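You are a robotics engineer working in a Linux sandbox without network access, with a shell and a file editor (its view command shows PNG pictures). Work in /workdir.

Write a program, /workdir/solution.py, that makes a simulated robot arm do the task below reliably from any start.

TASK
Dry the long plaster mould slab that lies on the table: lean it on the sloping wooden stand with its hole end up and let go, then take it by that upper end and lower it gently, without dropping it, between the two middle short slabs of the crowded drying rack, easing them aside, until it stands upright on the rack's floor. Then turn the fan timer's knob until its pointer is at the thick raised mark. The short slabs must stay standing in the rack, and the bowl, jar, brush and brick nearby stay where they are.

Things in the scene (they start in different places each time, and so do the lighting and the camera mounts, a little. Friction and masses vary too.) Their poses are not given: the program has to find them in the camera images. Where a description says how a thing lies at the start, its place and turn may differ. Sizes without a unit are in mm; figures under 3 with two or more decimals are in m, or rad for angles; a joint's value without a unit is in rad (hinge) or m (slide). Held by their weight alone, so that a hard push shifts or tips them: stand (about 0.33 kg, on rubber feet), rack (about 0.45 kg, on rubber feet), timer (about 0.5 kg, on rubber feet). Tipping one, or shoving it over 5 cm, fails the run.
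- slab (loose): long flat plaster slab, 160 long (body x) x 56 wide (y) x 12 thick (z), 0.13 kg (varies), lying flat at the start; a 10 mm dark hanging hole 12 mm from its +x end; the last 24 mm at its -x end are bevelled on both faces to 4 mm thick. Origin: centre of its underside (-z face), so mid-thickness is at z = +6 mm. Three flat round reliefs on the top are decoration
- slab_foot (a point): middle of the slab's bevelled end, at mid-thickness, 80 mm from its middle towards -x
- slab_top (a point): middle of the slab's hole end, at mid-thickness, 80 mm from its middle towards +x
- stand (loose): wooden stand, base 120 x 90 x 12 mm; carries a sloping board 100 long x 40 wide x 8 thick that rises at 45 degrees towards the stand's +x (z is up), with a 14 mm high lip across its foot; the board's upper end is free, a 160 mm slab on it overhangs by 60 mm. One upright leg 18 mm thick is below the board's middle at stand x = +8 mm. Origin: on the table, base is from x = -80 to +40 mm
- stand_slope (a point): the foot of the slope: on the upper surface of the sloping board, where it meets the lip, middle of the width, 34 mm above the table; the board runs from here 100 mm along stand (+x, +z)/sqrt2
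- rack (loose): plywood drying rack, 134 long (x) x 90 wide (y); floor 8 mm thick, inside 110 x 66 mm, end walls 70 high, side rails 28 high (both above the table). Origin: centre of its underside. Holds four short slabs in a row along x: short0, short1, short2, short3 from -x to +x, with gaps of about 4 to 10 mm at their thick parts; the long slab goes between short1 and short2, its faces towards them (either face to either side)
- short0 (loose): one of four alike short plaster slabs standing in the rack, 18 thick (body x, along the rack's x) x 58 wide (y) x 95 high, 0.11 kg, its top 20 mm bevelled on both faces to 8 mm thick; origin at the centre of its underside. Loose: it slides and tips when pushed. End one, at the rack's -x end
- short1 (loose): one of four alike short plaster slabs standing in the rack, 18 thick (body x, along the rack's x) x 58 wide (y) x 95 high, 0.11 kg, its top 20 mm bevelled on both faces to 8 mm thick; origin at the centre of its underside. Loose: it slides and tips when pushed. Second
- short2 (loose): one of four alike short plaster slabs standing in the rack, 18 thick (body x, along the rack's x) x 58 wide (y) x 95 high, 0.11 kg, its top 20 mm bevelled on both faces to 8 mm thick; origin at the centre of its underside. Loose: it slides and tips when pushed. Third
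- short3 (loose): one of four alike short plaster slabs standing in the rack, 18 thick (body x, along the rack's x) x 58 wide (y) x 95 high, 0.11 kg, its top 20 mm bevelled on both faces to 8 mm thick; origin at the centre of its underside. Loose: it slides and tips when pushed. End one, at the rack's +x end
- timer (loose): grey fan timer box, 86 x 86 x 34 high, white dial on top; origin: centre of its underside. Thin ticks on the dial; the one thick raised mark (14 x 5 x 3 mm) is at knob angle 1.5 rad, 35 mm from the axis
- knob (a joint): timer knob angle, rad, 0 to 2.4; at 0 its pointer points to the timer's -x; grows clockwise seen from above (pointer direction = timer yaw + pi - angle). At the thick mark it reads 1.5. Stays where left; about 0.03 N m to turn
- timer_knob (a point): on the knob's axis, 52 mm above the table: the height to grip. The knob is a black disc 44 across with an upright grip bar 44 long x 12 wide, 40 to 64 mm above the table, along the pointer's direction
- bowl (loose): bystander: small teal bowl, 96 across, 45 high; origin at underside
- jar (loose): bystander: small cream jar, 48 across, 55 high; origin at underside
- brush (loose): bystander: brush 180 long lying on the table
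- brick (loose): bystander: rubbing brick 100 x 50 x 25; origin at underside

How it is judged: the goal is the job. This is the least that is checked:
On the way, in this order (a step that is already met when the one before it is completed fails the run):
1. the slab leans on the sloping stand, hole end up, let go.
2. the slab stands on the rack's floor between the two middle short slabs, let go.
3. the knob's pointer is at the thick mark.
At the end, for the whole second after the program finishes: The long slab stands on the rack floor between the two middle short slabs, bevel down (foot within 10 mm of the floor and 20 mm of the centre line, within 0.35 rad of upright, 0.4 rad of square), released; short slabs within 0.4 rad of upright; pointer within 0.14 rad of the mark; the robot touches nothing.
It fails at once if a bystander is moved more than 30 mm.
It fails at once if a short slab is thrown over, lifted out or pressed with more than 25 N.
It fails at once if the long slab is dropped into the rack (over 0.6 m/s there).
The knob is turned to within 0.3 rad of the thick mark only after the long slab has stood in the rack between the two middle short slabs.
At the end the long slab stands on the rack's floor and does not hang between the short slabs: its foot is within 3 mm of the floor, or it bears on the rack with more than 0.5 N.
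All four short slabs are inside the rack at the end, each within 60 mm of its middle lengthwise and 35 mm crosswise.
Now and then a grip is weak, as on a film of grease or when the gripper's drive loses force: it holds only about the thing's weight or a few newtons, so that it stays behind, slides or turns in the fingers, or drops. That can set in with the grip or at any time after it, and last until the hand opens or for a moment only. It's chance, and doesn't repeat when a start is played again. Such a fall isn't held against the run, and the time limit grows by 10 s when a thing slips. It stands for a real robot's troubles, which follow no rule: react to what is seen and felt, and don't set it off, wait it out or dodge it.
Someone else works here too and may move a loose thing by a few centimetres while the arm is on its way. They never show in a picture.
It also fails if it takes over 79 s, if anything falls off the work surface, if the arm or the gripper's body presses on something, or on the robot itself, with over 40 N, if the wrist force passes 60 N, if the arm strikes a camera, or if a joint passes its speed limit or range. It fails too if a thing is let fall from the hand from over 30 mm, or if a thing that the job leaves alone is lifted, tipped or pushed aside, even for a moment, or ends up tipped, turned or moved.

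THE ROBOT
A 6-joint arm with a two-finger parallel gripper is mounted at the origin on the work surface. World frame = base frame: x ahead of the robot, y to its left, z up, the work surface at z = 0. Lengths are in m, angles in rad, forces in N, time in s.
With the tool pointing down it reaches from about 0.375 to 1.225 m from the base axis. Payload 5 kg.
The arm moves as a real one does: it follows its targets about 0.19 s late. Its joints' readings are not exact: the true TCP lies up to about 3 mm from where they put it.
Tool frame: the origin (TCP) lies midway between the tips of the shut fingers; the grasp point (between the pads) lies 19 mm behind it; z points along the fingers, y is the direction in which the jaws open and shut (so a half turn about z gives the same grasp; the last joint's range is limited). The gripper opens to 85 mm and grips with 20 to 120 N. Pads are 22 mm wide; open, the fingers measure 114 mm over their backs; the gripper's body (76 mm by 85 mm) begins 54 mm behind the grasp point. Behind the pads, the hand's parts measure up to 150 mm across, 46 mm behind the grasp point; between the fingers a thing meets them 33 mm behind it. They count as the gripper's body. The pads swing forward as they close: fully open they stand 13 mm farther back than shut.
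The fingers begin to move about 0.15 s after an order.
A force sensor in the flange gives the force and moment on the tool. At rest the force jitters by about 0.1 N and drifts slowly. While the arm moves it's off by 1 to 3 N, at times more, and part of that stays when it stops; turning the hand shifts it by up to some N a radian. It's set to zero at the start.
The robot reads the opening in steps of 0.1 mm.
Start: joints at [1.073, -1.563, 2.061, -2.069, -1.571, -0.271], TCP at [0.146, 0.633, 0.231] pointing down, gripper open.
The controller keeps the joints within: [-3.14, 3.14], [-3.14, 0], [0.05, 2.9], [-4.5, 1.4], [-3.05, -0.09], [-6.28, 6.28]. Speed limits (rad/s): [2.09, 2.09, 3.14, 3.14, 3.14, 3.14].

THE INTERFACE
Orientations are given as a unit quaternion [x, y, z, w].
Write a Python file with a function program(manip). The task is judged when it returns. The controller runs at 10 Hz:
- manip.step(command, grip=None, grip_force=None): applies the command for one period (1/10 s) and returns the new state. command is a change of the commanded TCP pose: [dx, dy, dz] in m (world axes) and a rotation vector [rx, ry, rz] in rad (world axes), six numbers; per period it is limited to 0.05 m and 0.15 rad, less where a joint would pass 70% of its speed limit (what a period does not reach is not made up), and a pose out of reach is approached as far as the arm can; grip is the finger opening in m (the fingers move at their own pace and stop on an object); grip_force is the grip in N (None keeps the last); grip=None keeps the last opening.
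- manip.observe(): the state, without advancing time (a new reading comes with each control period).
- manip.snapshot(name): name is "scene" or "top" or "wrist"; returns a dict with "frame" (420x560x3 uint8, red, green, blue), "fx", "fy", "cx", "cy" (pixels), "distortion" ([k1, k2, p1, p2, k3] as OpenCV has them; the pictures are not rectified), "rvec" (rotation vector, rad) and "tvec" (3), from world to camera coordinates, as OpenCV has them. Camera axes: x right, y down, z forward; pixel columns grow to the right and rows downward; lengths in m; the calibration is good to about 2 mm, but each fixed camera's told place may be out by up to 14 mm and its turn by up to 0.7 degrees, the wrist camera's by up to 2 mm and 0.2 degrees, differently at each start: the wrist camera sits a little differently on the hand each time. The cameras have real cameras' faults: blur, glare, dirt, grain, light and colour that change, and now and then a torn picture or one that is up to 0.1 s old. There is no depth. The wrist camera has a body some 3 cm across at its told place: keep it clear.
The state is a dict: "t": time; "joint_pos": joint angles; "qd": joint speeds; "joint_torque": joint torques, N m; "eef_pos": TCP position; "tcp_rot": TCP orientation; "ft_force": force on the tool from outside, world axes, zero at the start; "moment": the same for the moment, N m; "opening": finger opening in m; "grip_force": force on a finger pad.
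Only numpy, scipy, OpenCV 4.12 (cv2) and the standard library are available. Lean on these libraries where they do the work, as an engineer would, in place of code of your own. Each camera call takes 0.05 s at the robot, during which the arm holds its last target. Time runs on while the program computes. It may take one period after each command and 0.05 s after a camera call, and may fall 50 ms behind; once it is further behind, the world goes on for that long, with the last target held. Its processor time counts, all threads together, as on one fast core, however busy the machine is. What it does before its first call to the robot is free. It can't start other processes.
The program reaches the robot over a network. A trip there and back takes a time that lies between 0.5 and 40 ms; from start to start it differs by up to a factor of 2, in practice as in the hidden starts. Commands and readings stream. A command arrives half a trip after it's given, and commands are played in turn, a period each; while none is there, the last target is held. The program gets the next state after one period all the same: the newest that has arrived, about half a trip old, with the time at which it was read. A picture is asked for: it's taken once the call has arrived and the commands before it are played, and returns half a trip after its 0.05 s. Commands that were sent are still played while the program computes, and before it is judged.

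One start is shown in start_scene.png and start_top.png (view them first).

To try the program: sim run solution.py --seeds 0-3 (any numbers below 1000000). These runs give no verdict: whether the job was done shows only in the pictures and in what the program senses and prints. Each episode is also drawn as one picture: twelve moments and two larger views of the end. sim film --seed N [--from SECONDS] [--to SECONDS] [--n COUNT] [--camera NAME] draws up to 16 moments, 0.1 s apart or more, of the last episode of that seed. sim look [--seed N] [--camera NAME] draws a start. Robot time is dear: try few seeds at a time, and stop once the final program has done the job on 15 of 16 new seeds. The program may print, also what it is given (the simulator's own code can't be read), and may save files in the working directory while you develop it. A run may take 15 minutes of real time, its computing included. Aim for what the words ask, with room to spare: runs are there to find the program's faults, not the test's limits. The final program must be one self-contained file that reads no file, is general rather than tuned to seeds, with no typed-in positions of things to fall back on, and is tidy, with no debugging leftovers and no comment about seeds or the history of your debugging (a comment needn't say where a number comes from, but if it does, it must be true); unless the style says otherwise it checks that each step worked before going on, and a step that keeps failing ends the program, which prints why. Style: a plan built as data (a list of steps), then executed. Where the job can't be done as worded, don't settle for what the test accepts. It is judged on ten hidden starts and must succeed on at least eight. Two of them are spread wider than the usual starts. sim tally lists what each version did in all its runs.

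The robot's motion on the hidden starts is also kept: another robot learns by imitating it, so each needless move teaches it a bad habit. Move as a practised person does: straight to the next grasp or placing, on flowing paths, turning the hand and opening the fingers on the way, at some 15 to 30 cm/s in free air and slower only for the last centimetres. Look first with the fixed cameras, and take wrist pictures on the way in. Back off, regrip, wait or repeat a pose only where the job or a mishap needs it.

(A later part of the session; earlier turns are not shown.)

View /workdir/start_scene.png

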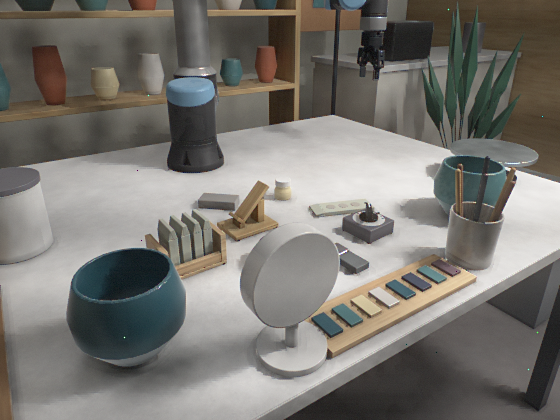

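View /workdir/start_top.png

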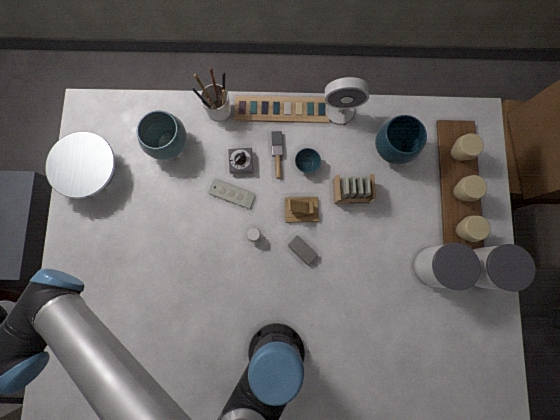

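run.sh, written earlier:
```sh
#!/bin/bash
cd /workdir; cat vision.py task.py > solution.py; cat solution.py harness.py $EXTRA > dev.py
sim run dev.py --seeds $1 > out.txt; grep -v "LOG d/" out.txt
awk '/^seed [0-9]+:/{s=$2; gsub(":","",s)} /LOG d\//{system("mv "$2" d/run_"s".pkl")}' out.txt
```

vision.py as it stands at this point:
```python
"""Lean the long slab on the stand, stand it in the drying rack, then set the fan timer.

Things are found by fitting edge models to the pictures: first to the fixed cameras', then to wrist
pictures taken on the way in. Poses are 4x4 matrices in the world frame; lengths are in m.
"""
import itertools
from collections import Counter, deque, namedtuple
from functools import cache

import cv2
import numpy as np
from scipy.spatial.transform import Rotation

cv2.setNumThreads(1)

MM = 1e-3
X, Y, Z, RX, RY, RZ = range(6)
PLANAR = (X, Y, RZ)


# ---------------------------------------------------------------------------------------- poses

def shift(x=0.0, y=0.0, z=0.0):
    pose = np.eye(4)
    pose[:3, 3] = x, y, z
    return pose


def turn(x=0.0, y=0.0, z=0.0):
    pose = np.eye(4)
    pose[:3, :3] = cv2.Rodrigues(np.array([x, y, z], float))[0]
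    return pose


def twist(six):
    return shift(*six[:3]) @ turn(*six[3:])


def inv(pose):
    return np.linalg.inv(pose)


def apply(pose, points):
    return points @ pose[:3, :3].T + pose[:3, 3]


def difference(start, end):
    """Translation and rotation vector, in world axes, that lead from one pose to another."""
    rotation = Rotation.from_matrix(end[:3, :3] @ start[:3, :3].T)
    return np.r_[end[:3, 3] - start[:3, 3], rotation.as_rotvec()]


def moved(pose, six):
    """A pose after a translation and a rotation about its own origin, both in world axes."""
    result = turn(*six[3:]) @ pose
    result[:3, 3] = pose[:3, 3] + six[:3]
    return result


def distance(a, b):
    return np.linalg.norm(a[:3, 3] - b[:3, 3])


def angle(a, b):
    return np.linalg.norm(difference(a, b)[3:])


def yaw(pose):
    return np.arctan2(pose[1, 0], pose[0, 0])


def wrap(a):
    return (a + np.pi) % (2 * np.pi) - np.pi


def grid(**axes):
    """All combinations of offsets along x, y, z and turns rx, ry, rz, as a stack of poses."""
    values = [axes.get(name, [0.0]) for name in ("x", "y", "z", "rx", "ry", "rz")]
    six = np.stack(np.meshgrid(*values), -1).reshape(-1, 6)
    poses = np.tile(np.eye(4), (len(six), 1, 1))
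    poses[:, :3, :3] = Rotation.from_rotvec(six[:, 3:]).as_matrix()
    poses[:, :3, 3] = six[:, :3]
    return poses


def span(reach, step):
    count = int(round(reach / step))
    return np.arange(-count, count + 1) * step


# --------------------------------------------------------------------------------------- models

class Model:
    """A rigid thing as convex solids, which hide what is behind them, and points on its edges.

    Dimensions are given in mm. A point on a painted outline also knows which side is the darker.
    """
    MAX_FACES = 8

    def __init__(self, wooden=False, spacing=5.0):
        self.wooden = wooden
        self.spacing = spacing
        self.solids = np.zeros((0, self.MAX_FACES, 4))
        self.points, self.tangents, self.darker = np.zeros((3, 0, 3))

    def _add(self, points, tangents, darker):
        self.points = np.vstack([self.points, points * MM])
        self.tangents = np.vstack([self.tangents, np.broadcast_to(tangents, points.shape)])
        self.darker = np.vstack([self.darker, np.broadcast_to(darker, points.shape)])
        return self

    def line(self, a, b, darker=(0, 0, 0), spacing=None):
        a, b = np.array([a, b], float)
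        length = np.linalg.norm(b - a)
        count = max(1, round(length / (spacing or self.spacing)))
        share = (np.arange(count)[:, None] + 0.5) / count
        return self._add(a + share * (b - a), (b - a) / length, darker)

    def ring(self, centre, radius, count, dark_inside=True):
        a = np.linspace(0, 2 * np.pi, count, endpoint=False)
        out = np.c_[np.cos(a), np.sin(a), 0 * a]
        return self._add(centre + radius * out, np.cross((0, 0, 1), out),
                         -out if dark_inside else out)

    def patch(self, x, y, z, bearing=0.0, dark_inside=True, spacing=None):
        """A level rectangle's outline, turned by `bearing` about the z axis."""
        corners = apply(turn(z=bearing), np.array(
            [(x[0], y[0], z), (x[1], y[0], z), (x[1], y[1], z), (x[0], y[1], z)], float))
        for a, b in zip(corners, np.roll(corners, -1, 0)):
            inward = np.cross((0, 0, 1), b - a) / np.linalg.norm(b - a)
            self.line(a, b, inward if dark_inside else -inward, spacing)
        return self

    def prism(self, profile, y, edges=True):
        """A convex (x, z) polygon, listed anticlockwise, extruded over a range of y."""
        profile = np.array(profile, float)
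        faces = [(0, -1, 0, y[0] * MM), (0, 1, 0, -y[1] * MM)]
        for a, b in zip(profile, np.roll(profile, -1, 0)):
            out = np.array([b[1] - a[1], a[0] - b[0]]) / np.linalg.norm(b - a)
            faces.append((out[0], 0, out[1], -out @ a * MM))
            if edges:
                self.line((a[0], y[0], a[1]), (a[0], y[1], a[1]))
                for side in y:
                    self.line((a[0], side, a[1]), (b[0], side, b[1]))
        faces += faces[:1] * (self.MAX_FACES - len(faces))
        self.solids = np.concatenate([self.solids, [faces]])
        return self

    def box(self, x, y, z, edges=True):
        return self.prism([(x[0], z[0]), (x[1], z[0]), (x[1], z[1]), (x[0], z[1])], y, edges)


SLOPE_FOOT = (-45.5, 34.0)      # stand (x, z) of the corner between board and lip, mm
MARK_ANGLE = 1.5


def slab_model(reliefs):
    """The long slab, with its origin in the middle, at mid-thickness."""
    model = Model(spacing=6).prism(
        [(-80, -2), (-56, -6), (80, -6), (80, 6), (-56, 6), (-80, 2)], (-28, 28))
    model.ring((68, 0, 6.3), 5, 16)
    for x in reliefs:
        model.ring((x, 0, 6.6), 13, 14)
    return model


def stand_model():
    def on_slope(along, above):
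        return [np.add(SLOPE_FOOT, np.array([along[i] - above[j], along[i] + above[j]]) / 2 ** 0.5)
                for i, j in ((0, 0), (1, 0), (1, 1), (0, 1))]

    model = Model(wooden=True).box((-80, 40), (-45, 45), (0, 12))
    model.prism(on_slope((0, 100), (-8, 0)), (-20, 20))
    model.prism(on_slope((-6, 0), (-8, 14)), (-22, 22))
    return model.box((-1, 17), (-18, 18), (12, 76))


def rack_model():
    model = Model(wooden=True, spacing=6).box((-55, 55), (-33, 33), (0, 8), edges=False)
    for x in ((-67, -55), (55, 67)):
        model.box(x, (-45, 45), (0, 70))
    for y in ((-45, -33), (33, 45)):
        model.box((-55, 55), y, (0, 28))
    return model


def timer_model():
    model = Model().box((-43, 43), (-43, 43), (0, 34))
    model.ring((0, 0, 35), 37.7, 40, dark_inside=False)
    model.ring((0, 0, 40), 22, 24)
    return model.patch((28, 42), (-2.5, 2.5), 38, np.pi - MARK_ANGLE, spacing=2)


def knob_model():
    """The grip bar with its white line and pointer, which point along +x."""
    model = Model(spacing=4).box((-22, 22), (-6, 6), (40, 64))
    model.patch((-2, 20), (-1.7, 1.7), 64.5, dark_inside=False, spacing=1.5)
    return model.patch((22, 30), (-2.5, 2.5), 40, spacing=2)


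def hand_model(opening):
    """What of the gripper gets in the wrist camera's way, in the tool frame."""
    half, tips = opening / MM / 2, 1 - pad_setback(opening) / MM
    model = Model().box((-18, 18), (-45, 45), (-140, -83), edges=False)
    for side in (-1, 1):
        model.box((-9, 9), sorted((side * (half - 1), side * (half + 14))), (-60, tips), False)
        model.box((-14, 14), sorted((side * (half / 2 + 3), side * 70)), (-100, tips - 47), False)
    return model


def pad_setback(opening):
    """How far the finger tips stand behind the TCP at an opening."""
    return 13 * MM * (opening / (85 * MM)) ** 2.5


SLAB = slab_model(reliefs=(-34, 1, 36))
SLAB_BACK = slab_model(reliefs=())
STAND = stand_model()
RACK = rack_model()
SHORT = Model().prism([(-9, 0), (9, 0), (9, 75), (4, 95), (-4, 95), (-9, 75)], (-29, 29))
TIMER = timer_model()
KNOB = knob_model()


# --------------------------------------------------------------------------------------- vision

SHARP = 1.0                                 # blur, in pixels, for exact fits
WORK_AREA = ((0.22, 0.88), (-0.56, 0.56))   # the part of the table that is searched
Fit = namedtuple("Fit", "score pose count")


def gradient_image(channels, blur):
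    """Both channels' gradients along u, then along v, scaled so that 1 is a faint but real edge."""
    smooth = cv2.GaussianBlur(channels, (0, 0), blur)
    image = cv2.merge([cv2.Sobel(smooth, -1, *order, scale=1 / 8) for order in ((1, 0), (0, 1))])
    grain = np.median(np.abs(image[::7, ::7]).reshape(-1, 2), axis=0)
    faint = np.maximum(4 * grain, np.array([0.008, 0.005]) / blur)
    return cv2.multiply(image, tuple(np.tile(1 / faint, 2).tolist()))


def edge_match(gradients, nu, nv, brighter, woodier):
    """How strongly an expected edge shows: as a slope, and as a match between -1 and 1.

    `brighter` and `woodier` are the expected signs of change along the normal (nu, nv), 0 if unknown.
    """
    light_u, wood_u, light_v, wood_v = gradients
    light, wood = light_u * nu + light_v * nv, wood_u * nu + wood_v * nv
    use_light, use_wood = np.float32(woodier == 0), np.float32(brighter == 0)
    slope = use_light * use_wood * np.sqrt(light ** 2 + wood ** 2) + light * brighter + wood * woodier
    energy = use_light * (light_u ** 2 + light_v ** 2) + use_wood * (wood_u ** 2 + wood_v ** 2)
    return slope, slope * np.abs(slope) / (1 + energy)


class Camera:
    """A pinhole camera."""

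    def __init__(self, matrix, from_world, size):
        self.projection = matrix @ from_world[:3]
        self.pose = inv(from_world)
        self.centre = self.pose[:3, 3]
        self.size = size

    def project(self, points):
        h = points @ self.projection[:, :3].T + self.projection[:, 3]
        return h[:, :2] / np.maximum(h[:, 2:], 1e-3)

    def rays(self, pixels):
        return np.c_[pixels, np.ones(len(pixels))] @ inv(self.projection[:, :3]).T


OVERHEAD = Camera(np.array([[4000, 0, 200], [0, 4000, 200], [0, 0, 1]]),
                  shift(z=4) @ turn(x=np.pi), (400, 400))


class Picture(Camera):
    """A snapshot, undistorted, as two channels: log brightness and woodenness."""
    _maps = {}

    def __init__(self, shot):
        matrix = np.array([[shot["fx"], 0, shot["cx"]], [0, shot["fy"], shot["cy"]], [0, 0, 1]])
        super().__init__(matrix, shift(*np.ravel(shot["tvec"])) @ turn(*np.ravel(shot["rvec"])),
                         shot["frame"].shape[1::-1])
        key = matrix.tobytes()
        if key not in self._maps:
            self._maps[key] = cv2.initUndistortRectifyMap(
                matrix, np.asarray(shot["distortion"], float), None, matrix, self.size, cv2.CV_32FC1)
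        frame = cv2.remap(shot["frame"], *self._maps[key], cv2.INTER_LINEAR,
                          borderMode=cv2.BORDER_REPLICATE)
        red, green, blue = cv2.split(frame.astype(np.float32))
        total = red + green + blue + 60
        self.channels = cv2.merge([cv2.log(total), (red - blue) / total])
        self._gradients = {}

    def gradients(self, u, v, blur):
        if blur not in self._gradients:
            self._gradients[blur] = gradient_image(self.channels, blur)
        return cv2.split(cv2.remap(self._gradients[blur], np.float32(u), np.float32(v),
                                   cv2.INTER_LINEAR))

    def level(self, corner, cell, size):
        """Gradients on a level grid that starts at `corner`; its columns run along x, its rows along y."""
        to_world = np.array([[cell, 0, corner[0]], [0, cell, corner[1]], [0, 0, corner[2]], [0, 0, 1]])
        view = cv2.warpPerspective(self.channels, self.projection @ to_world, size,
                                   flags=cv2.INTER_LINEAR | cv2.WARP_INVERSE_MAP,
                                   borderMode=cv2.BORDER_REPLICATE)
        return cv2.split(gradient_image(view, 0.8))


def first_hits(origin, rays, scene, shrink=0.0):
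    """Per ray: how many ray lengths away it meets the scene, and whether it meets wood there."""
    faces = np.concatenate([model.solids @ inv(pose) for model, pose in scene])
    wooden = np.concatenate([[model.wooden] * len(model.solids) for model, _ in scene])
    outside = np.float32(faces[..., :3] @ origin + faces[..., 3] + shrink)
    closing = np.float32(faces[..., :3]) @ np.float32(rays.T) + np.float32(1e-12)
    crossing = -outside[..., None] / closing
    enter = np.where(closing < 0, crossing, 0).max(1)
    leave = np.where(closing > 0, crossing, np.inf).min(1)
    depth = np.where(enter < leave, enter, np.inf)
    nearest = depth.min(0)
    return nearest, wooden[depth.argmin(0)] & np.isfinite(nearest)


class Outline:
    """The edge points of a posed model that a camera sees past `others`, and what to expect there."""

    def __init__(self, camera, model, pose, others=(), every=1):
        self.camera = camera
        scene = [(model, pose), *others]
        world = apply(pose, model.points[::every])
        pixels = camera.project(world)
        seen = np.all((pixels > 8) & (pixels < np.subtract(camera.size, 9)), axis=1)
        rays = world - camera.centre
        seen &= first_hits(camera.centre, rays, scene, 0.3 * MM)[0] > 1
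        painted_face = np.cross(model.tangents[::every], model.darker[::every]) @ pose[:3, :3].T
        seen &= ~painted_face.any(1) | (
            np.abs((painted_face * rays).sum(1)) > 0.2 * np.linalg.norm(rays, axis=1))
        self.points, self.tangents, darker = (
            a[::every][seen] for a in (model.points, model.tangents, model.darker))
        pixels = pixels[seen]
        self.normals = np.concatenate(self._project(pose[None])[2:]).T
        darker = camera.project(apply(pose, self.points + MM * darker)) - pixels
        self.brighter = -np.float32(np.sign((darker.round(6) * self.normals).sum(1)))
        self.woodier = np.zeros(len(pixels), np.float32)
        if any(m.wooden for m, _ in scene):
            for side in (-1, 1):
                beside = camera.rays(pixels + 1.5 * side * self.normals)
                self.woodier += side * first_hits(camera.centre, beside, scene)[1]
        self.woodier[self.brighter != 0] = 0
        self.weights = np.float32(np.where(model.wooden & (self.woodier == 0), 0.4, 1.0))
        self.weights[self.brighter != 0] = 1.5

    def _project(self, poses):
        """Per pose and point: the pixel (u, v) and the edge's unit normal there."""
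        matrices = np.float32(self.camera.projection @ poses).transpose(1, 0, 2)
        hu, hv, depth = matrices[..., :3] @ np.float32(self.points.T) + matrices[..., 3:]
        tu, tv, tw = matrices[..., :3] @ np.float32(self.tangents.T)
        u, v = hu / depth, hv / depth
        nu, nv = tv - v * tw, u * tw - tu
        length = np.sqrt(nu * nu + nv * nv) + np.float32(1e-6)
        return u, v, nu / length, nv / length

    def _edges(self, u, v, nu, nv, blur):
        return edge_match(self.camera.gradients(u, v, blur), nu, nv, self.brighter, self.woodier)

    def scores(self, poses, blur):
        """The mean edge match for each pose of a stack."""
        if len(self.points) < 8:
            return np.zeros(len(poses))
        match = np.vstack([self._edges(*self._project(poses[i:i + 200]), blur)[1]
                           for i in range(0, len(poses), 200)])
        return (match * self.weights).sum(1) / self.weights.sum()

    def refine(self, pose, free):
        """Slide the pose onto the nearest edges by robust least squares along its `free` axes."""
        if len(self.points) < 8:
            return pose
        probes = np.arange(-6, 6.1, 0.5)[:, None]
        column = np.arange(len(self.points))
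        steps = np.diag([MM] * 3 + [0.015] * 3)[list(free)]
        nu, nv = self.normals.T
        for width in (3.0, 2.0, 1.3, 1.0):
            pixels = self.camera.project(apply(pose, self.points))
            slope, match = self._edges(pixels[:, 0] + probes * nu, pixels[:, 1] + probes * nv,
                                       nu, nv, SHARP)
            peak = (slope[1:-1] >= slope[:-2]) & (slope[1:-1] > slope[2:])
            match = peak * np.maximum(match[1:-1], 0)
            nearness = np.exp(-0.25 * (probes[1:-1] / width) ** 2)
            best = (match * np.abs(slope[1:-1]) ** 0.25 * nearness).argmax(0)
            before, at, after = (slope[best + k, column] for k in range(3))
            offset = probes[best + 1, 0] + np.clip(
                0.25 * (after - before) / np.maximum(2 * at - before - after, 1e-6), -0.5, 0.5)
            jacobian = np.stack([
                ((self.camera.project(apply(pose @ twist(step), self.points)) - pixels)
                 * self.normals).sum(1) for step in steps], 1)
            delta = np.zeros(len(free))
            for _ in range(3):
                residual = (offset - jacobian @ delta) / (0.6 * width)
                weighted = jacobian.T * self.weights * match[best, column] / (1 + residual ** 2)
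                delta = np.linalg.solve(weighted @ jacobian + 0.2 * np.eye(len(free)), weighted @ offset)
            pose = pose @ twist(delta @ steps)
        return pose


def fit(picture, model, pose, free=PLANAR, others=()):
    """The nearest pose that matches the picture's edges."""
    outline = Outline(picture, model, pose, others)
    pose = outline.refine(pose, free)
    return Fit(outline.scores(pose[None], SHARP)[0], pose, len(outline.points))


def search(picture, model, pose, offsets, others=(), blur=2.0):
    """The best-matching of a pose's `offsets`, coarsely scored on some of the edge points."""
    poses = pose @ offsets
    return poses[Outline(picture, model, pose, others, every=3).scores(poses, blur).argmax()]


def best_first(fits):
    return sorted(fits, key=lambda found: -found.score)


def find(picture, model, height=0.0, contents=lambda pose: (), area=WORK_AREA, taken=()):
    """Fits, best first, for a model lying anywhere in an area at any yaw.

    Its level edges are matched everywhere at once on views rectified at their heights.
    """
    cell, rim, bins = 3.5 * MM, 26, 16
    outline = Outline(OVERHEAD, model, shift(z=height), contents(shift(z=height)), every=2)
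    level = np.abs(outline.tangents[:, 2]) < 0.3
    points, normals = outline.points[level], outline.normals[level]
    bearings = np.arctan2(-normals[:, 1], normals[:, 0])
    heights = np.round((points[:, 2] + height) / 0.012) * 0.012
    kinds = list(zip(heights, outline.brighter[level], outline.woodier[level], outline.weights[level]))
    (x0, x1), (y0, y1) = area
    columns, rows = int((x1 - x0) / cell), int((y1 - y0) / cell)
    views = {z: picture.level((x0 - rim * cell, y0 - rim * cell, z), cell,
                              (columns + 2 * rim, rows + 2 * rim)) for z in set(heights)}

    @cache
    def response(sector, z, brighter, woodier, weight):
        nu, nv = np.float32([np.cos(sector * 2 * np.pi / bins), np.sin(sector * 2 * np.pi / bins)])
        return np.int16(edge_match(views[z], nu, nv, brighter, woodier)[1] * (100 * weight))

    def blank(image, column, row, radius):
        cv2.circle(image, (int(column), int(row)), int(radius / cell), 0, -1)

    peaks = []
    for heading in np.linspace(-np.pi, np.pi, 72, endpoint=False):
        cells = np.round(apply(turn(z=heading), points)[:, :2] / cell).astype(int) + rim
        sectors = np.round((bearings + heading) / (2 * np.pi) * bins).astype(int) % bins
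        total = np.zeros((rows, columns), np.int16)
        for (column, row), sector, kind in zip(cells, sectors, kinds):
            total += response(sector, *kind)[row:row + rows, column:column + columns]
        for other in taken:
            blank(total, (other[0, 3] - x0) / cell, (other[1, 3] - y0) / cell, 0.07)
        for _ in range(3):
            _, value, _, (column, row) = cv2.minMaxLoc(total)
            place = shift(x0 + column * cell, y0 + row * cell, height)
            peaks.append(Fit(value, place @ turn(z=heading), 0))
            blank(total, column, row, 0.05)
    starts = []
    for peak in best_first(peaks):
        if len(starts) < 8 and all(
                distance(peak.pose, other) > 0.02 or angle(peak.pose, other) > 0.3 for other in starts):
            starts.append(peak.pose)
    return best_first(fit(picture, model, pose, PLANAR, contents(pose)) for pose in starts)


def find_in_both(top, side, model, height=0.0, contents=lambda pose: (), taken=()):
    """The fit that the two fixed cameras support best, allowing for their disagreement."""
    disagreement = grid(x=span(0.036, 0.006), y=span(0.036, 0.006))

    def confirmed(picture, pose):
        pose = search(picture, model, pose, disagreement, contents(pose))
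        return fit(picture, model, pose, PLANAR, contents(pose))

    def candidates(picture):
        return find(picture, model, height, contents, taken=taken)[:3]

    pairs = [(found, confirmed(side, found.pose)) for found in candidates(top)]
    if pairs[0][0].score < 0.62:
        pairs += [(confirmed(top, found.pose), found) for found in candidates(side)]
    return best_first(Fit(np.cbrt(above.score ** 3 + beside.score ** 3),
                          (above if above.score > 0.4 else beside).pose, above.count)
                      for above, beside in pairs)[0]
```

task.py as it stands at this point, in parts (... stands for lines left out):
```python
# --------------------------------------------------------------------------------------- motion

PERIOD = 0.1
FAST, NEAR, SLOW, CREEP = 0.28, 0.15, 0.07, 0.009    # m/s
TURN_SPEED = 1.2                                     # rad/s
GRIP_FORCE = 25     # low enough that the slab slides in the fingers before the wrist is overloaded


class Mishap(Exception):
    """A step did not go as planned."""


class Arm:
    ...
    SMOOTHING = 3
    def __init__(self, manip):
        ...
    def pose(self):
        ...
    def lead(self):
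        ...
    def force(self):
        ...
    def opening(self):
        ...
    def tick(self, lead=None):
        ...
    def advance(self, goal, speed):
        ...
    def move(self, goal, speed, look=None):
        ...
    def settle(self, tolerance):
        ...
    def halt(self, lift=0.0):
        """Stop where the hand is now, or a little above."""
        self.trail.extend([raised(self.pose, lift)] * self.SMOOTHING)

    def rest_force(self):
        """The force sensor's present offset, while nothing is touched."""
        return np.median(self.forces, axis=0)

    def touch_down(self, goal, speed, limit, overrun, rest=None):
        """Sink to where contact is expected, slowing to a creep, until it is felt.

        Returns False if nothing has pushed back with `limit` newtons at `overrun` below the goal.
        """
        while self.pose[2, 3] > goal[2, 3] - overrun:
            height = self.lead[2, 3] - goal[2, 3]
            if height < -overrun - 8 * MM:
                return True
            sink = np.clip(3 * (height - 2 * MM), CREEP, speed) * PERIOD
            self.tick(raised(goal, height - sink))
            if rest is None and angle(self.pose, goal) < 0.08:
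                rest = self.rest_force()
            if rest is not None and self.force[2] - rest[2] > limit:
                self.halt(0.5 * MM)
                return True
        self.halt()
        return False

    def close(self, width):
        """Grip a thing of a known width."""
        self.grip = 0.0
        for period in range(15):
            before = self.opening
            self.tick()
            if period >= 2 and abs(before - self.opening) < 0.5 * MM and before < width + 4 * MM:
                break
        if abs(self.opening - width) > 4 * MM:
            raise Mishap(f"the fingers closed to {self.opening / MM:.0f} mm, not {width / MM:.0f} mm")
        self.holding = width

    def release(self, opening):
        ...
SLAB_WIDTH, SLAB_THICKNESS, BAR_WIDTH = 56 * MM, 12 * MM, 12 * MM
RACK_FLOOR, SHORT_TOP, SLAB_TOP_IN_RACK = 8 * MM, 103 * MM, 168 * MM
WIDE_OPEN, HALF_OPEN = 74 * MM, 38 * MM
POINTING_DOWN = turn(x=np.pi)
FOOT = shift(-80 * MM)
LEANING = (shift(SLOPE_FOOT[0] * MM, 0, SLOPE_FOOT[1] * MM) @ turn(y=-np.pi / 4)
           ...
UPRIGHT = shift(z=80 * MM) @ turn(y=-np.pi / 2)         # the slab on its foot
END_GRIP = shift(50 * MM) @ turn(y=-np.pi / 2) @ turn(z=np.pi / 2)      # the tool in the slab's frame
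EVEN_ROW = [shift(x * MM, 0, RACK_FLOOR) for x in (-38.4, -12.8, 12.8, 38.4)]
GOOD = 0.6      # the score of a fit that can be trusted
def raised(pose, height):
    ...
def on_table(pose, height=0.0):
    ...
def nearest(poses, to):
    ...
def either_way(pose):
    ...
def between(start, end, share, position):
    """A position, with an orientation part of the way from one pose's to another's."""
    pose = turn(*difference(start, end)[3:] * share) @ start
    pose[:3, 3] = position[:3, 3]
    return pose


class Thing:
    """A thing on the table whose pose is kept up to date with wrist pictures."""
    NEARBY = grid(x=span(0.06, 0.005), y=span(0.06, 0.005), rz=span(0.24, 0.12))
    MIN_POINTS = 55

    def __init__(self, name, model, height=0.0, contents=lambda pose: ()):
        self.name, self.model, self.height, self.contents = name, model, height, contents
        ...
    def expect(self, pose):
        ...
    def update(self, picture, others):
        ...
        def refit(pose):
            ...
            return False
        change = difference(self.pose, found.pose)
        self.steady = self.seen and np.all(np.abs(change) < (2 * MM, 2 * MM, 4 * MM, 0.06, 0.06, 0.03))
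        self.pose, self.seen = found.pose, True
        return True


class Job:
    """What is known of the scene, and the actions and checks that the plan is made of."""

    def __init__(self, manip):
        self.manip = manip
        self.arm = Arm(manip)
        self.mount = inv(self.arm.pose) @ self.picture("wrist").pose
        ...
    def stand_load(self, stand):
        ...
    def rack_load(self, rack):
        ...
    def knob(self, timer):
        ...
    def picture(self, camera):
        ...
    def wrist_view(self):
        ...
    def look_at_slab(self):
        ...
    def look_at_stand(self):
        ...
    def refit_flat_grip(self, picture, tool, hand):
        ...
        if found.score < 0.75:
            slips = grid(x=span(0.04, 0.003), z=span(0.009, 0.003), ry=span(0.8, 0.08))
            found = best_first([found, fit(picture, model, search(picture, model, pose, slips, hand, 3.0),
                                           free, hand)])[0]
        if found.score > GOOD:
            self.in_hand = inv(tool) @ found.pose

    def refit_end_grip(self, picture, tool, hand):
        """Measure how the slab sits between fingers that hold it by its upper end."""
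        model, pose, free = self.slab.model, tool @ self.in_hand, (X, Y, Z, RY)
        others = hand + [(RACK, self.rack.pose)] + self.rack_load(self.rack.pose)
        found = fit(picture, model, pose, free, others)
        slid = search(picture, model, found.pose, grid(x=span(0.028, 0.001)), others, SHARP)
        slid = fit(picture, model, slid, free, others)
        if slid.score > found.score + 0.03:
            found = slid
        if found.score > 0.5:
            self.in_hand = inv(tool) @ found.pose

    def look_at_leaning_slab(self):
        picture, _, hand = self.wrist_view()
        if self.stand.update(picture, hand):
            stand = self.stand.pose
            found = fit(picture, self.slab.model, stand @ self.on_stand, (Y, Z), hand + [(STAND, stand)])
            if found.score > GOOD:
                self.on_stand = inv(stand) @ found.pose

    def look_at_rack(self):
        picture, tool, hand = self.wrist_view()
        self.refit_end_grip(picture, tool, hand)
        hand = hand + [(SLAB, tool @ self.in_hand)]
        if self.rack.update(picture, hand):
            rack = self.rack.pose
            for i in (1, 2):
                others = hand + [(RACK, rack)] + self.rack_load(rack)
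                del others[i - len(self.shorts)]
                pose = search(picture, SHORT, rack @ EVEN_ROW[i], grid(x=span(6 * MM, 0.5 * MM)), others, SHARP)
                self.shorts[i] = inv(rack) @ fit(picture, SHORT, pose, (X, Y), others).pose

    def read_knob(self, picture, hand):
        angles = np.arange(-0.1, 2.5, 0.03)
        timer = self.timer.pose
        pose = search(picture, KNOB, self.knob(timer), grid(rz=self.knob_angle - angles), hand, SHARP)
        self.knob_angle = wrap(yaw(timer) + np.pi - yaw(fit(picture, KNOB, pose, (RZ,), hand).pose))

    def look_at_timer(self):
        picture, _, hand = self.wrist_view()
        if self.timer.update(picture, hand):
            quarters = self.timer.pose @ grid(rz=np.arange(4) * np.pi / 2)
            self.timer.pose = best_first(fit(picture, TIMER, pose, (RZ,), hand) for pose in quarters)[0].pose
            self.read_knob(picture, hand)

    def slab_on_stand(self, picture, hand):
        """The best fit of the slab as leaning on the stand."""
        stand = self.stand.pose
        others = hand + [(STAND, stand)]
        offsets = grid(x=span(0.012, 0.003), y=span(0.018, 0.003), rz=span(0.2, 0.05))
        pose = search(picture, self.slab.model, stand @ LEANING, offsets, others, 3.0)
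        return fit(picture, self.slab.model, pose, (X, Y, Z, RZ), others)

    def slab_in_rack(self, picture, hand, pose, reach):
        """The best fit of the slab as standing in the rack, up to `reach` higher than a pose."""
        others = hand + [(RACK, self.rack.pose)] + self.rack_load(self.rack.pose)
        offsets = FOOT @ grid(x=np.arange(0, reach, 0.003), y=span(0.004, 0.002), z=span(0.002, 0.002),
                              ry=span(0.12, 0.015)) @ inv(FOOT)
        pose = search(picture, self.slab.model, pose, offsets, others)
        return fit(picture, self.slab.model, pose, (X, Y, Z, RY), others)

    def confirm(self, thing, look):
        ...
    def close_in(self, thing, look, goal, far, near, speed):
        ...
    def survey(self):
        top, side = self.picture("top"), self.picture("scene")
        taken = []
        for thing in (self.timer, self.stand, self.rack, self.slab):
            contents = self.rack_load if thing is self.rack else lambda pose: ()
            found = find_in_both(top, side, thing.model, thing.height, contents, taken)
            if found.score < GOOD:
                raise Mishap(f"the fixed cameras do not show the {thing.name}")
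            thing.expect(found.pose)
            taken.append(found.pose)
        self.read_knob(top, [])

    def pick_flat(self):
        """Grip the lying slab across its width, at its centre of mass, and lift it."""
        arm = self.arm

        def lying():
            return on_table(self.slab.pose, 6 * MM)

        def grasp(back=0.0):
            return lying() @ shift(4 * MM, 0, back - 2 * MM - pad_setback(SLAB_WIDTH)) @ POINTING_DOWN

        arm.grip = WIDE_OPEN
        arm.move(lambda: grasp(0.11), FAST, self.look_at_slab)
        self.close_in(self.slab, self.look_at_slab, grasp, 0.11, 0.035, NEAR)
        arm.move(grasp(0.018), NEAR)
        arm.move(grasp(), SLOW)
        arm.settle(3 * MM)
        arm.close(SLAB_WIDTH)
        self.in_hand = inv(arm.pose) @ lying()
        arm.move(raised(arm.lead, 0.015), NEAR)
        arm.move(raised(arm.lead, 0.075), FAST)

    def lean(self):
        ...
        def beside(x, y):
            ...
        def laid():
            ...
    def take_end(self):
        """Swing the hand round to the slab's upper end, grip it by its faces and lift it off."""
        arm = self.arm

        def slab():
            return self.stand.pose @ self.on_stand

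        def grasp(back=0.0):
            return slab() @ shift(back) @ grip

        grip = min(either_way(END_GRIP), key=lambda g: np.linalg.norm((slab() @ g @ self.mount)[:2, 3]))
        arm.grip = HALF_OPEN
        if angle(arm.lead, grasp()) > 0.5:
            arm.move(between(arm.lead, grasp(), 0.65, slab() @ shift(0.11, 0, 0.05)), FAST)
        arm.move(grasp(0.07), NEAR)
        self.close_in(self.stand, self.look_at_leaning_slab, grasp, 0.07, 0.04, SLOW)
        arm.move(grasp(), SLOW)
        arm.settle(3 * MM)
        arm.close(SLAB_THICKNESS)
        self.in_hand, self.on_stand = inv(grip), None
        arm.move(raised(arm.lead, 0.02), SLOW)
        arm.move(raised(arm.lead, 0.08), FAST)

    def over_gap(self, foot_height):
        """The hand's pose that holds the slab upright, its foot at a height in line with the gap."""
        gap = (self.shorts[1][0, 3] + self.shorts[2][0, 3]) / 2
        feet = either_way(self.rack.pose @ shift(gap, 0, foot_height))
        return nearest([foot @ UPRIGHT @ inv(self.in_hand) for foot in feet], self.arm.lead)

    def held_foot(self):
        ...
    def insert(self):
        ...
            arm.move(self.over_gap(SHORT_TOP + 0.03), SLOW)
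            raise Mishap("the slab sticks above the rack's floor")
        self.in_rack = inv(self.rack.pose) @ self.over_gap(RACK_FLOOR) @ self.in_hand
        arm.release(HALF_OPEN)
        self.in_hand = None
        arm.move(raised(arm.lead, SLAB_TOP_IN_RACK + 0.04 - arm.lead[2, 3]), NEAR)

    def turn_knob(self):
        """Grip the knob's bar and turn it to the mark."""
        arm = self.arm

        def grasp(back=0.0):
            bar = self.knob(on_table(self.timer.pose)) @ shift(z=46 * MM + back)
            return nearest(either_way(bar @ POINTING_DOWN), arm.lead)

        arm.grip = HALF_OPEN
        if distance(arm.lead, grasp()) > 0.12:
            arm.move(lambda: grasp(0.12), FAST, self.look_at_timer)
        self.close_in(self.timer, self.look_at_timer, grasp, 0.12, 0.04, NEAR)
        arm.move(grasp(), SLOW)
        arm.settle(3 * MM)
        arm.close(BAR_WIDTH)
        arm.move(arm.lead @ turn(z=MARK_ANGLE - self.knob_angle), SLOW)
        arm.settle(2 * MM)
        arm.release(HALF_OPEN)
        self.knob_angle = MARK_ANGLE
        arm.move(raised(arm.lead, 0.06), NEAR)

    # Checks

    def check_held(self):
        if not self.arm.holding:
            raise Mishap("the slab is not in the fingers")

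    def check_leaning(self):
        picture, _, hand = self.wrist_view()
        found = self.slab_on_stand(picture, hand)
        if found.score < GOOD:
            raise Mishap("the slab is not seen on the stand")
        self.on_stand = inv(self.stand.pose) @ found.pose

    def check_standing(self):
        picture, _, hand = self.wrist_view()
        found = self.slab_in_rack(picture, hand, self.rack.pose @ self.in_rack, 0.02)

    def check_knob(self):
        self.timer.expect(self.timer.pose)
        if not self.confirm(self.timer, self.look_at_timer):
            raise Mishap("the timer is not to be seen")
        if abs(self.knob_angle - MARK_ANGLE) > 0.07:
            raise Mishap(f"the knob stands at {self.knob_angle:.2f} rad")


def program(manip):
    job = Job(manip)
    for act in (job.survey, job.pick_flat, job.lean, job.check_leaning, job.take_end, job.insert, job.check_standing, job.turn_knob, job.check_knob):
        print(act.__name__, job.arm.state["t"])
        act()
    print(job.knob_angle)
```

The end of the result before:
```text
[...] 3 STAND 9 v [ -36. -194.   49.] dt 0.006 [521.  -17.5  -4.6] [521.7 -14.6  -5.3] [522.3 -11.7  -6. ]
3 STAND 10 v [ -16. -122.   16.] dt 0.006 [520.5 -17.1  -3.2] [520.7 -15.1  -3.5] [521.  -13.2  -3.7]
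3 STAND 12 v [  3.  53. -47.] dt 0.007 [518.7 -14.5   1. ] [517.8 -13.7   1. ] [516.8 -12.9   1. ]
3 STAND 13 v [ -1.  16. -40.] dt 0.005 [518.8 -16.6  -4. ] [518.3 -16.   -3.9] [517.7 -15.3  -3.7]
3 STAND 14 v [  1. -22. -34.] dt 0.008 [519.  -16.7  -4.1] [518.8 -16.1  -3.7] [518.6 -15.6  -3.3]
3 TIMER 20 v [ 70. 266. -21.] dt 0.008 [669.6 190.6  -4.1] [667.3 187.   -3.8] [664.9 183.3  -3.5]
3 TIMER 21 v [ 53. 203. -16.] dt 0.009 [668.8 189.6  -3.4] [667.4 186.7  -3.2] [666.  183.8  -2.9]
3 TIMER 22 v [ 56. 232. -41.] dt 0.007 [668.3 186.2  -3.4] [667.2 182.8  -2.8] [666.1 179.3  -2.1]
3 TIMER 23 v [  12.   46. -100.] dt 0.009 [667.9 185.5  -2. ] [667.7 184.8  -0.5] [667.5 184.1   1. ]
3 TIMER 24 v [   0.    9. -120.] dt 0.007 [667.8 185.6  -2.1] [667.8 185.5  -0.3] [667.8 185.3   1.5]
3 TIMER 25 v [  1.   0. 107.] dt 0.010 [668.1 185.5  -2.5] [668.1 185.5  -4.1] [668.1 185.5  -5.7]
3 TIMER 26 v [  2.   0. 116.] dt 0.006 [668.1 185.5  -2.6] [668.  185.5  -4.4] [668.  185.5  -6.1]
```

```bash
cd /workdir && python3 - <<'E'
s=open('vision.py').read()
s=s.replace('''        self.weights[self.brighter != 0] = 1.5
''','''        self.weights[self.brighter != 0] = 1.5
        along = camera.project(apply(pose, self.points + MM * self.tangents)) - pixels
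        stretch = np.linalg.norm(along, axis=1)
        self.weights *= np.clip(1.3 * stretch / stretch.max(initial=1e-6), 0.1, 1)
''')
s=s.replace('''    model.ring((68, 0, 6.3), 5, 16)
''','''    for y in (-28, 28):
        model.line((80, y, -5), (80, y, 5), spacing=1.25)
    model.ring((68, 0, 6.3), 5, 16)
''')
open('vision.py','w').write(s)

s=open('task.py').read()
def rep(a,b):
    global s
    assert a in s,a
    s=s.replace(a,b)
def between(a,b,new):
    global s
    i=s.index(a); j=s.index(b,i); s=s[:i]+new+s[j:]

between('    def touch_down(','    def close(','''    def touch_down(self, goal, speed, limit, overrun, rest=None, wary=0.0):
        """Sink towards a pose where contact is expected, slowing to a creep, until it is felt.

        From `wary` above the goal it is slow enough to stop on something unexpected. Returns False
        if nothing has pushed back with `limit` newtons by `overrun` below the goal.
        """
        while self.pose[2, 3] > goal[2, 3] - overrun and self.lead[2, 3] > goal[2, 3] - overrun - 5 * MM:
            height = self.lead[2, 3] - goal[2, 3]
            pace = min(max(3 * (height - 2 * MM), CREEP), max(4 * (height - wary), WARY), speed)
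            self.tick(raised(goal, height - pace * PERIOD))
            if rest is None and angle(self.pose, goal) < 0.08:
                rest = self.rest_force()
            if rest is not None and self.force[2] - rest[2] > limit:
                self.halt(0.5 * MM)
                return True
        self.halt()
        return False

''')
rep("FAST, NEAR, SLOW, CREEP = 0.28, 0.15, 0.07, 0.009    # m/s\nTURN_SPEED = 1.2                                     # rad/s\nGRIP_FORCE = 25     # low enough that the slab slides in the fingers before the wrist is overloaded",
"FAST, NEAR, SLOW, WARY, CREEP = 0.28, 0.15, 0.07, 0.016, 0.009      # m/s\nTURN_SPEED = 1.2    # rad/s\nGRIP_FORCE = 30     # N")
between('class Thing:','class Job:','''def tilt(pose):
    return np.arccos(np.clip(pose[2, 2], -1, 1))


class Thing:
    """A thing on the table whose pose is kept up to date with wrist pictures."""
    NEARBY = grid(x=span(0.06, 0.005), y=span(0.06, 0.005), rz=span(0.24, 0.12))
    MIN_POINTS = 55

    def __init__(self, name, model, height=0.0, contents=lambda pose: ()):
        self.name, self.model, self.height, self.contents = name, model, height, contents
        self.expect(None)

    def expect(self, pose, level=True):
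        """Start afresh from a rough pose; a thing that is not `level` may lie on something."""
        self.pose, self.level = pose, level
        self.seen = self.steady = False

    def update(self, picture, others):
        """Refit the pose and return the fit, if the picture shows the thing.

        It is steady once two pictures in a row agree.
        """
        def refit(pose):
            return fit(picture, self.model, pose, (X, Y, Z, RZ) if self.level else ALL_AXES,
                       [*others, *self.contents(pose)])

        self.steady = False
        found = refit(self.pose)
        if found.count < self.MIN_POINTS:
            return None
        if not self.seen or found.score < 0.75 or distance(found.pose, self.pose) > 6 * MM:
            start = search(picture, self.model, self.pose, self.NEARBY,
                           [*others, *self.contents(self.pose)], 3.0)
            found = best_first([found, refit(start)])[0]
        found = refit(found.pose)
        pose, lift = found.pose, found.pose[2, 3] - self.height
        if found.score < GOOD or found.count < self.MIN_POINTS or self.level and abs(lift) > 0.02:
            return None
        if self.level:
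            # A picture gives distance less well than the table's height does.
            ray = pose[:3, 3] - picture.centre
            pose = shift(*ray * (-0.7 * lift / ray[2])) @ pose
        change = np.abs(difference(self.pose, pose))
        self.steady = self.seen and np.all(change < (2 * MM, 2 * MM, 4 * MM, 0.06, 0.06, 0.03))
        self.pose, self.seen = pose, True
        return found


''')
between('    def refit_end_grip(','    def read_knob(','''    def refit_end_grip(self, picture, tool, hand):
        """Find out whether the slab has slid along between fingers that hold its upper end."""
        model, pose = self.slab.model, tool @ self.in_hand
        depth = (inv(self.in_hand) @ shift())[0, 3] - END_GRIP[0, 3]
        slides = np.arange(depth - 0.028, depth + 0.023, MM)
        offsets = grid(x=slides, z=span(2 * MM, 0.5 * MM), y=span(1.5 * MM, 1.5 * MM))
        scores = Outline(picture, model, pose, hand).scores(pose @ offsets, SHARP)
        slide = offsets[scores.argmax(), 0, 3]
        unslid = scores[np.abs(offsets[:, 0, 3]) < 5 * MM].max()
        print('slide %.0f %.2f %.2f' % (slide / MM, scores.max(), unslid))
        if scores.max() > max(unslid + 0.1, 0.5):
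            self.in_hand = self.in_hand @ shift(slide)

    def look_at_leaning_slab(self):
        picture, _, hand = self.wrist_view()
        stand = self.stand.update(picture, hand)
        if stand:
            others = hand + [(STAND, stand.pose)]
            offsets = grid(y=span(8 * MM, MM), z=span(4 * MM, MM))
            pose = search(picture, self.slab.model, self.stand.pose @ self.on_stand, offsets, others)
            found = fit(picture, self.slab.model, pose, (Y, Z), others)
            if found.score > GOOD:
                self.on_stand = inv(self.stand.pose) @ found.pose

    def look_at_rack(self):
        picture, tool, hand = self.wrist_view()
        self.refit_end_grip(picture, tool, hand)
        hand = hand + [(SLAB, tool @ self.in_hand)]
        rack = self.rack.update(picture, hand)
        for i in (1, 2) if rack else ():
            neighbours = [body for k, body in enumerate(self.rack_load(rack.pose)) if k != i]
            others = hand + neighbours + [(RACK, rack.pose)]
            offsets = grid(x=span(6 * MM, 0.5 * MM))
            pose = search(picture, SHORT, rack.pose @ EVEN_ROW[i], offsets, others, SHARP)
            self.shorts[i] = inv(rack.pose) @ fit(picture, SHORT, pose, (X, Y), others).pose

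''')
rep('''        if self.timer.update(picture, hand):
            quarters = self.timer.pose @ grid(rz=np.arange(4) * np.pi / 2)
            self.timer.pose = best_first(fit(picture, TIMER, pose, (RZ,), hand) for pose in quarters)[0].pose
            self.read_knob(picture, hand)
''','''        found = self.timer.update(picture, hand)
        if found:
            # Only the mark tells the box's four sides apart.
            quarters = found.pose @ grid(rz=np.arange(4) * np.pi / 2)
            timer = best_first(fit(picture, TIMER, pose, (RZ,), hand) for pose in quarters)[0].pose
            self.timer.pose = on_table(self.timer.pose, self.timer.pose[2, 3]) @ turn(z=yaw(timer) - yaw(found.pose))
            self.read_knob(picture, timer, hand)
''')
rep('''    def read_knob(self, picture, hand):
        angles = np.arange(-0.1, 2.5, 0.03)
        timer = self.timer.pose
''','''    def read_knob(self, picture, timer, hand=()):
        angles = np.arange(-0.1, 2.5, 0.03)
''')
rep("self.read_knob(top, [])","self.read_knob(top, self.timer.pose)")
rep('''            return on_table(self.slab.pose, 6 * MM)
''','''            return on_table(self.slab.pose, 6 * MM) if self.slab.level else self.slab.pose
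''')
rep('''        arm.move(lambda: grasp(0.11), FAST, self.look_at_slab)
''','''        if distance(arm.lead, grasp()) > 0.11 or angle(arm.lead, grasp()) > 0.3:
            arm.move(lambda: grasp(0.11), FAST, self.look_at_slab)
''')
rep('''        arm.move(raised(arm.lead, 0.02), SLOW)
        arm.move(raised(arm.lead, 0.08), FAST)
''','''        arm.move(raised(arm.lead @ shift(z=-0.03), 0.01), NEAR)
        arm.move(raised(arm.lead, 0.07), FAST)
''')
between('    def over_gap(','    def turn_knob(','''    def over_gap(self, foot_height, aside=0.0):
        """The hand's pose that holds the slab upright, its foot at a height in line with the gap."""
        gap = (self.shorts[1][0, 3] + self.shorts[2][0, 3]) / 2
        feet = either_way(self.rack.pose @ shift(gap, aside, foot_height))
        return nearest([foot @ UPRIGHT @ inv(self.in_hand) for foot in feet], self.arm.lead)

    def foot_above_floor(self):
        return self.arm.pose[2, 3] - self.over_gap(RACK_FLOOR)[2, 3]

    def insert(self):
        """Lower the slab, foot first, between the middle short slabs and let it go."""
        arm = self.arm
        high, low = SHORT_TOP + 0.045, SHORT_TOP + 0.015
        arm.move(self.over_gap(high), FAST)
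        self.close_in(self.rack, self.look_at_rack, self.over_gap, high, low, SLOW)
        self.in_rack = inv(self.rack.pose) @ self.over_gap(RACK_FLOOR) @ self.in_hand
        arm.move(self.over_gap(SHORT_TOP + 0.006), SLOW / 2)
        rest = arm.rest_force()
        for limit, aside in ((5, 0.0), (10, 3.5 * MM), (10, -3.5 * MM), (14, 0.0)):
            arm.touch_down(self.over_gap(RACK_FLOOR, aside), SLOW, limit, 26 * MM, rest, wary=28 * MM)
            print('foot', self.foot_above_floor())
            if self.foot_above_floor() > 5 * MM:
                self.refit_end_grip(*self.wrist_view())
            if self.foot_above_floor() <= 5 * MM:
                break
            arm.move(raised(arm.lead, 5 * MM), WARY)
        else:
            arm.move(self.over_gap(high), SLOW)
            raise Mishap("the slab sticks above the rack's floor")
        arm.release(HALF_OPEN)
        self.in_hand = None
        self.clear_rack()

    def clear_rack(self):
        self.arm.move(raised(self.arm.lead, SLAB_TOP_IN_RACK + 0.04 - self.arm.lead[2, 3]), NEAR)

    def press_home(self):
        """Make sure with the shut finger tips that a slab that slid into the gap is on the floor."""
        arm = self.arm
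        top = self.rack.pose @ self.in_rack @ shift(80 * MM)
        seated = nearest(either_way(on_table(self.rack.pose) @ turn(z=np.pi / 2) @ POINTING_DOWN), arm.lead)
        seated[:3, 3] = *top[:2, 3], self.rack.pose[2, 3] + SLAB_TOP_IN_RACK
        arm.grip = 0.0
        arm.move(raised(seated, top[2, 3] + 0.025 - seated[2, 3]), NEAR)
        arm.settle(4 * MM)
        felt = arm.touch_down(seated, 2 * WARY, 8, 8 * MM, wary=25 * MM)
        height = arm.pose[2, 3] - seated[2, 3]
        self.in_rack = shift(z=seated[2, 3] - top[2, 3]) @ self.in_rack
        arm.move(raised(arm.lead, 0.01), SLOW)
        arm.grip = HALF_OPEN
        self.clear_rack()
        if not felt or height > 5 * MM:
            raise Mishap("the slab's upper end is not felt at the right height")

''')
between('    def check_leaning(','def program(','''    def check_leaning(self):
        for _ in range(3):
            picture, _, hand = self.wrist_view()
            found = self.slab_on_stand(picture, hand)
            if found.score > GOOD:
                return self.note_leaning(found.pose)
            self.arm.tick()
        raise Mishap("the slab is not seen on the stand")

    def note_leaning(self, slab):
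        """Board and lip fix how high a leaning slab is; the picture gives the rest."""
        offset = inv(self.stand.pose @ LEANING) @ slab
        along = offset[0, 3] if offset[0, 3] > 7 * MM else 0.0
        self.on_stand = LEANING @ shift(along, offset[1, 3]) @ turn(z=yaw(offset))

    def check_standing(self):
        for _ in range(3):
            picture, _, hand = self.wrist_view()
            if self.slab_in_rack(picture, hand, 0.01).score > GOOD:
                return
            self.arm.tick()
        raise Mishap("the slab is not seen standing in the rack")

    def check_knob(self):
        self.timer.expect(self.timer.pose)
        if not self.confirm(self.timer, self.look_at_timer):
            raise Mishap("the timer is not to be seen")
        if abs(self.knob_angle - MARK_ANGLE) > 0.07:
            raise Mishap(f"the knob stands at {self.knob_angle:.2f} rad")
        self.arm.settle(3 * MM)

    # Recovery: each returns the name of the step to go on with, or None to try the same again

    def lying_slab(self, picture, hand, area):
        """The best fit of the slab as lying with either face up, level or not, and its model."""
        others = hand + [(thing.model, thing.pose) for thing in (self.stand, self.rack, self.timer)]
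        tilts = grid(x=span(6 * MM, 3 * MM), y=span(4 * MM, 2 * MM), z=np.arange(0, 0.03, 0.006),
                     rx=span(0.3, 0.15), ry=span(0.4, 0.1))
        fits = []
        for found in find(picture, SLAB_BACK, 6 * MM, lambda pose: others, area)[:3]:
            fits.append(found)
            for pose in (found.pose, search(picture, SLAB_BACK, found.pose, tilts, others)):
                for _ in range(3):
                    found = fit(picture, SLAB_BACK, pose, ALL_AXES, others)
                    pose = found.pose
                fits.append(found._replace(score=found.score - 0.03))
        best = best_first(found._replace(score=found.score * (found.count > 45)) for found in fits)[0]
        face_up = fit(picture, SLAB, best.pose, PLANAR, others).score > best.score - 0.1
        return best, SLAB if face_up else SLAB_BACK

    def spot_slab(self, reach):
        """The step to go on with if a wrist picture shows where the slab has got to."""
        self.arm.settle(3 * MM)
        picture, tool, hand = self.wrist_view()
        leaning = self.slab_on_stand(picture, hand)
        print('spot leaning', leaning.score, leaning.count)
        if leaning.score > 0.7 and leaning.count > 45:
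            self.note_leaning(leaning.pose)
            return "take"
        if self.in_rack is not None:
            standing = self.slab_in_rack(picture, hand, 0.08)
            print('spot standing', standing.score, standing.count)
            if standing.score > 0.7 and standing.count > 30:
                self.in_rack = inv(self.rack.pose) @ standing.pose
                self.press_home()
                return "knob"
        x, y = tool[:2, 3]
        lying, model = self.lying_slab(picture, hand, ((x - reach, x + reach), (y - reach, y + reach)))
        print('spot lying', lying.score, lying.count, lying.pose[:3, 3], tilt(lying.pose), model is SLAB)
        if lying.score > 0.68:
            self.slab.model = model
            self.slab.expect(lying.pose, tilt(lying.pose) < 0.08 and lying.pose[2, 3] < 0.014)
            return "pick"
        return None

    def recover_slab(self):
        """Look for a slab that is no longer in the fingers: from here, from above, then from afar."""
        arm = self.arm
        if arm.holding:
            return None
        self.in_hand = self.on_stand = None
        if self.in_rack is not None:
            arm.halt()
            arm.move(raised(arm.lead, 0.015), NEAR)
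        lost = arm.pose
        arm.release(WIDE_OPEN)
        step = self.spot_slab(0.12)
        if not step:
            heading = turn(z=yaw(arm.lead)) @ POINTING_DOWN
            arm.move(raised(arm.lead, max(0.0, 0.16 - arm.lead[2, 3])), FAST)
            arm.move(shift(*lost[:2, 3], 0.3) @ heading, FAST)
            step = self.spot_slab(0.25)
        if not step:
            arm.move(raised(self.home, 0.07), FAST)
            arm.settle(0.02)
            taken = [self.timer.pose, self.rack.pose]
            found = find_in_both(self.picture("top"), self.picture("scene"), SLAB_BACK, 6 * MM, taken=taken)
            arm.move(shift(*found.pose[:2, 3], 0.22) @ turn(z=yaw(arm.lead)) @ POINTING_DOWN, FAST)
            step = self.spot_slab(0.2)
        if not step:
            raise Mishap("the slab is nowhere to be seen in a pose that it can be taken from")
        return step

    def recover_knob(self):
        self.arm.release(HALF_OPEN)
        self.arm.move(raised(self.arm.lead, max(0.0, 0.11 - self.arm.lead[2, 3])), NEAR)


# ----------------------------------------------------------------------------------------- plan

Step = namedtuple("Step", "name purpose action check recovery")

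PLAN = [
    Step("survey", "find the things", Job.survey, None, None),
    Step("pick", "pick the slab up", Job.pick_flat, Job.check_held, Job.recover_slab),
    Step("lean", "lean the slab on the stand", Job.lean, Job.check_leaning, Job.recover_slab),
    Step("take", "take the slab by its upper end", Job.take_end, Job.check_held, Job.recover_slab),
    Step("insert", "stand the slab in the rack", Job.insert, Job.check_standing, Job.recover_slab),
    Step("knob", "turn the knob to the mark", Job.turn_knob, Job.check_knob, Job.recover_knob),
]
ATTEMPTS = 4


''')
between('    def slab_in_rack(','        others = hand + [(RACK','''    def slab_in_rack(self, picture, hand, reach):
        """The best fit of the slab as standing in the gap, its foot up to `reach` above the floor."""
        pose = self.rack.pose @ self.in_rack
''')
s=s[:s.index('def program(')]+'''def program(manip):
    job = Job(manip)
    names = [step.name for step in PLAN]
    failures = Counter()
    index = 0
    while index < len(PLAN):
        step = PLAN[index]
        try:
            step.action(job)
            if step.check:
                step.check(job)
        except Mishap as mishap:
            failures[step.name] += 1
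            print(f"{job.arm.state['t']:.1f} s: could not {step.purpose}: {mishap}")
            if failures[step.name] == ATTEMPTS:
                print(f"Giving up after {ATTEMPTS} attempts to {step.purpose}.")
                return
            try:
                index = names.index(step.recovery and step.recovery(job) or step.name)
            except Mishap as reason:
                print(f"Giving up: {reason}.")
                return
        else:
            print(f"{job.arm.state['t']:.1f} s: done: {step.purpose}")
            index += 1
'''
open('task.py','w').write(s)
E
sed -i 's/^PLANAR = (X, Y, RZ)/PLANAR, ALL_AXES = (X, Y, RZ), (X, Y, Z, RX, RY, RZ)/' vision.py; ./run.sh 1,4,5,6
```

```text
seed 1: ran (29.02 s, 0.58 s of it while the program computed)
  peaks (forces smoothed over 0.04 s; joint_speed as a share of its limit): {'wrist_N': 16.75, 'joint_speed': 0.38}
  printed:
    0.0 s: done: find the things
    5.0 s: done: pick the slab up
    9.1 s: done: lean the slab on the stand
    13.3 s: done: take the slab by its upper end
    slide -3 0.75 0.75
    slide -1 0.77 0.77
    slide 9 0.67 0.66
    slide -1 0.79 0.79
    foot -0.001454140971934137
    20.8 s: done: stand the slab in the rack
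    27.7 s: done: turn the knob to the mark
seed 4: ran (28.48 s, 0.69 s of it while the program computed)
  peaks (forces smoothed over 0.04 s; joint_speed as a share of its limit): {'wrist_N': 24.53, 'joint_speed': 0.4}
  printed:
    0.0 s: done: find the things
    5.6 s: done: pick the slab up
    10.1 s: done: lean the slab on the stand
    14.4 s: done: take the slab by its upper end
    slide 4 0.88 0.88
    slide 3 0.88 0.88
    slide -1 0.87 0.87
    foot -0.0006421466704543133
    20.8 s: done: stand the slab in the rack
    27.2 s: done: turn the knob to the mark
seed 5: ran (31.96 s, 0.54 s of it while the program computed)
  peaks (forces smoothed over 0.04 s; joint_speed as a share of its limit): {'wrist_N': 22.54, 'joint_speed': 0.45}
  printed:
    0.0 s: done: find the things
    5.2 s: done: pick the slab up
    10.0 s: done: lean the slab on the stand
    14.3 s: done: take the slab by its upper end
    14.4 s: could not stand the slab in the rack: the fingers lost their hold
    spot leaning 0.70302886 196
    18.0 s: done: take the slab by its upper end
    slide 5 0.89 0.89
    slide 5 0.91 0.91
    foot 0.0007121504669696799
    24.0 s: done: stand the slab in the rack
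    30.6 s: done: turn the knob to the mark
seed 6: ran (54.78 s, 0.54 s of it while the program computed)
  peaks (forces smoothed over 0.04 s; joint_speed as a share of its limit): {'wrist_N': 29.76, 'joint_speed': 0.4}
  printed:
    0.0 s: done: find the things
    6.0 s: done: pick the slab up
    10.2 s: done: lean the slab on the stand
    14.5 s: done: take the slab by its upper end
    slide 0 0.82 0.82
    slide -2 0.77 0.77
    foot 0.005474386320561658
    slide -4 0.77 0.77
    foot 0.005489003323929931
    slide -4 0.79 0.79
    foot 0.005493724755290891
    slide -7 0.75 0.75
    foot 0.005487423106069783
    slide -7 0.75 0.75
    25.2 s: could not stand the slab in the rack: the slab sticks above the rack's floor
    slide -4 0.78 0.78
    slide -4 0.79 0.79
    foot 0.005417320090906869
    slide -7 0.75 0.75
    foot 0.00543033721619135
    slide -7 0.78 0.76
    foot 0.00542451774235736
    slide -4 0.74 0.74
    foot 0.005420937760025779
    slide -4 0.78 0.78
    34.6 s: could not stand the slab in the rack: the slab sticks above the rack's floor
    slide -5 0.77 0.77
    slide -4 0.78 0.78
    foot 0.005440628141992032
    slide -4 0.76 0.76
    foot 0.005449697490863853
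    slide -7 0.78 0.78
    foot 0.005451062306317173
    slide -4 0.74 0.74
    foot 0.005451222794292082
    slide -4 0.76 0.76
    44.0 s: could not stand the slab in the rack: the slab sticks above the rack's floor
    slide -4 0.78 0.78
    slide -4 0.78 0.78
    foot 0.005457447203507826
    slide -4 0.75 0.75
    foot 0.0054781051139774495
    slide -7 0.75 0.73
    foot 0.005473588175618549
    slide -4 0.76 0.76
    foot 0.005473068032671613
    slide -7 0.77 0.76
    53.5 s: could not stand the slab in the rack: the slab sticks above the rack's floor
    Giving up after 4 attempts to stand the slab in the rack.
seed 1 drawn, picture: /workdir/pics/film_28_1.png
seed 4 drawn, picture: /workdir/pics/film_28_4.png
seed 5 drawn, picture: /workdir/pics/film_28_5.png
seed 6 drawn, picture: /workdir/pics/film_28_6.png
4 run
```

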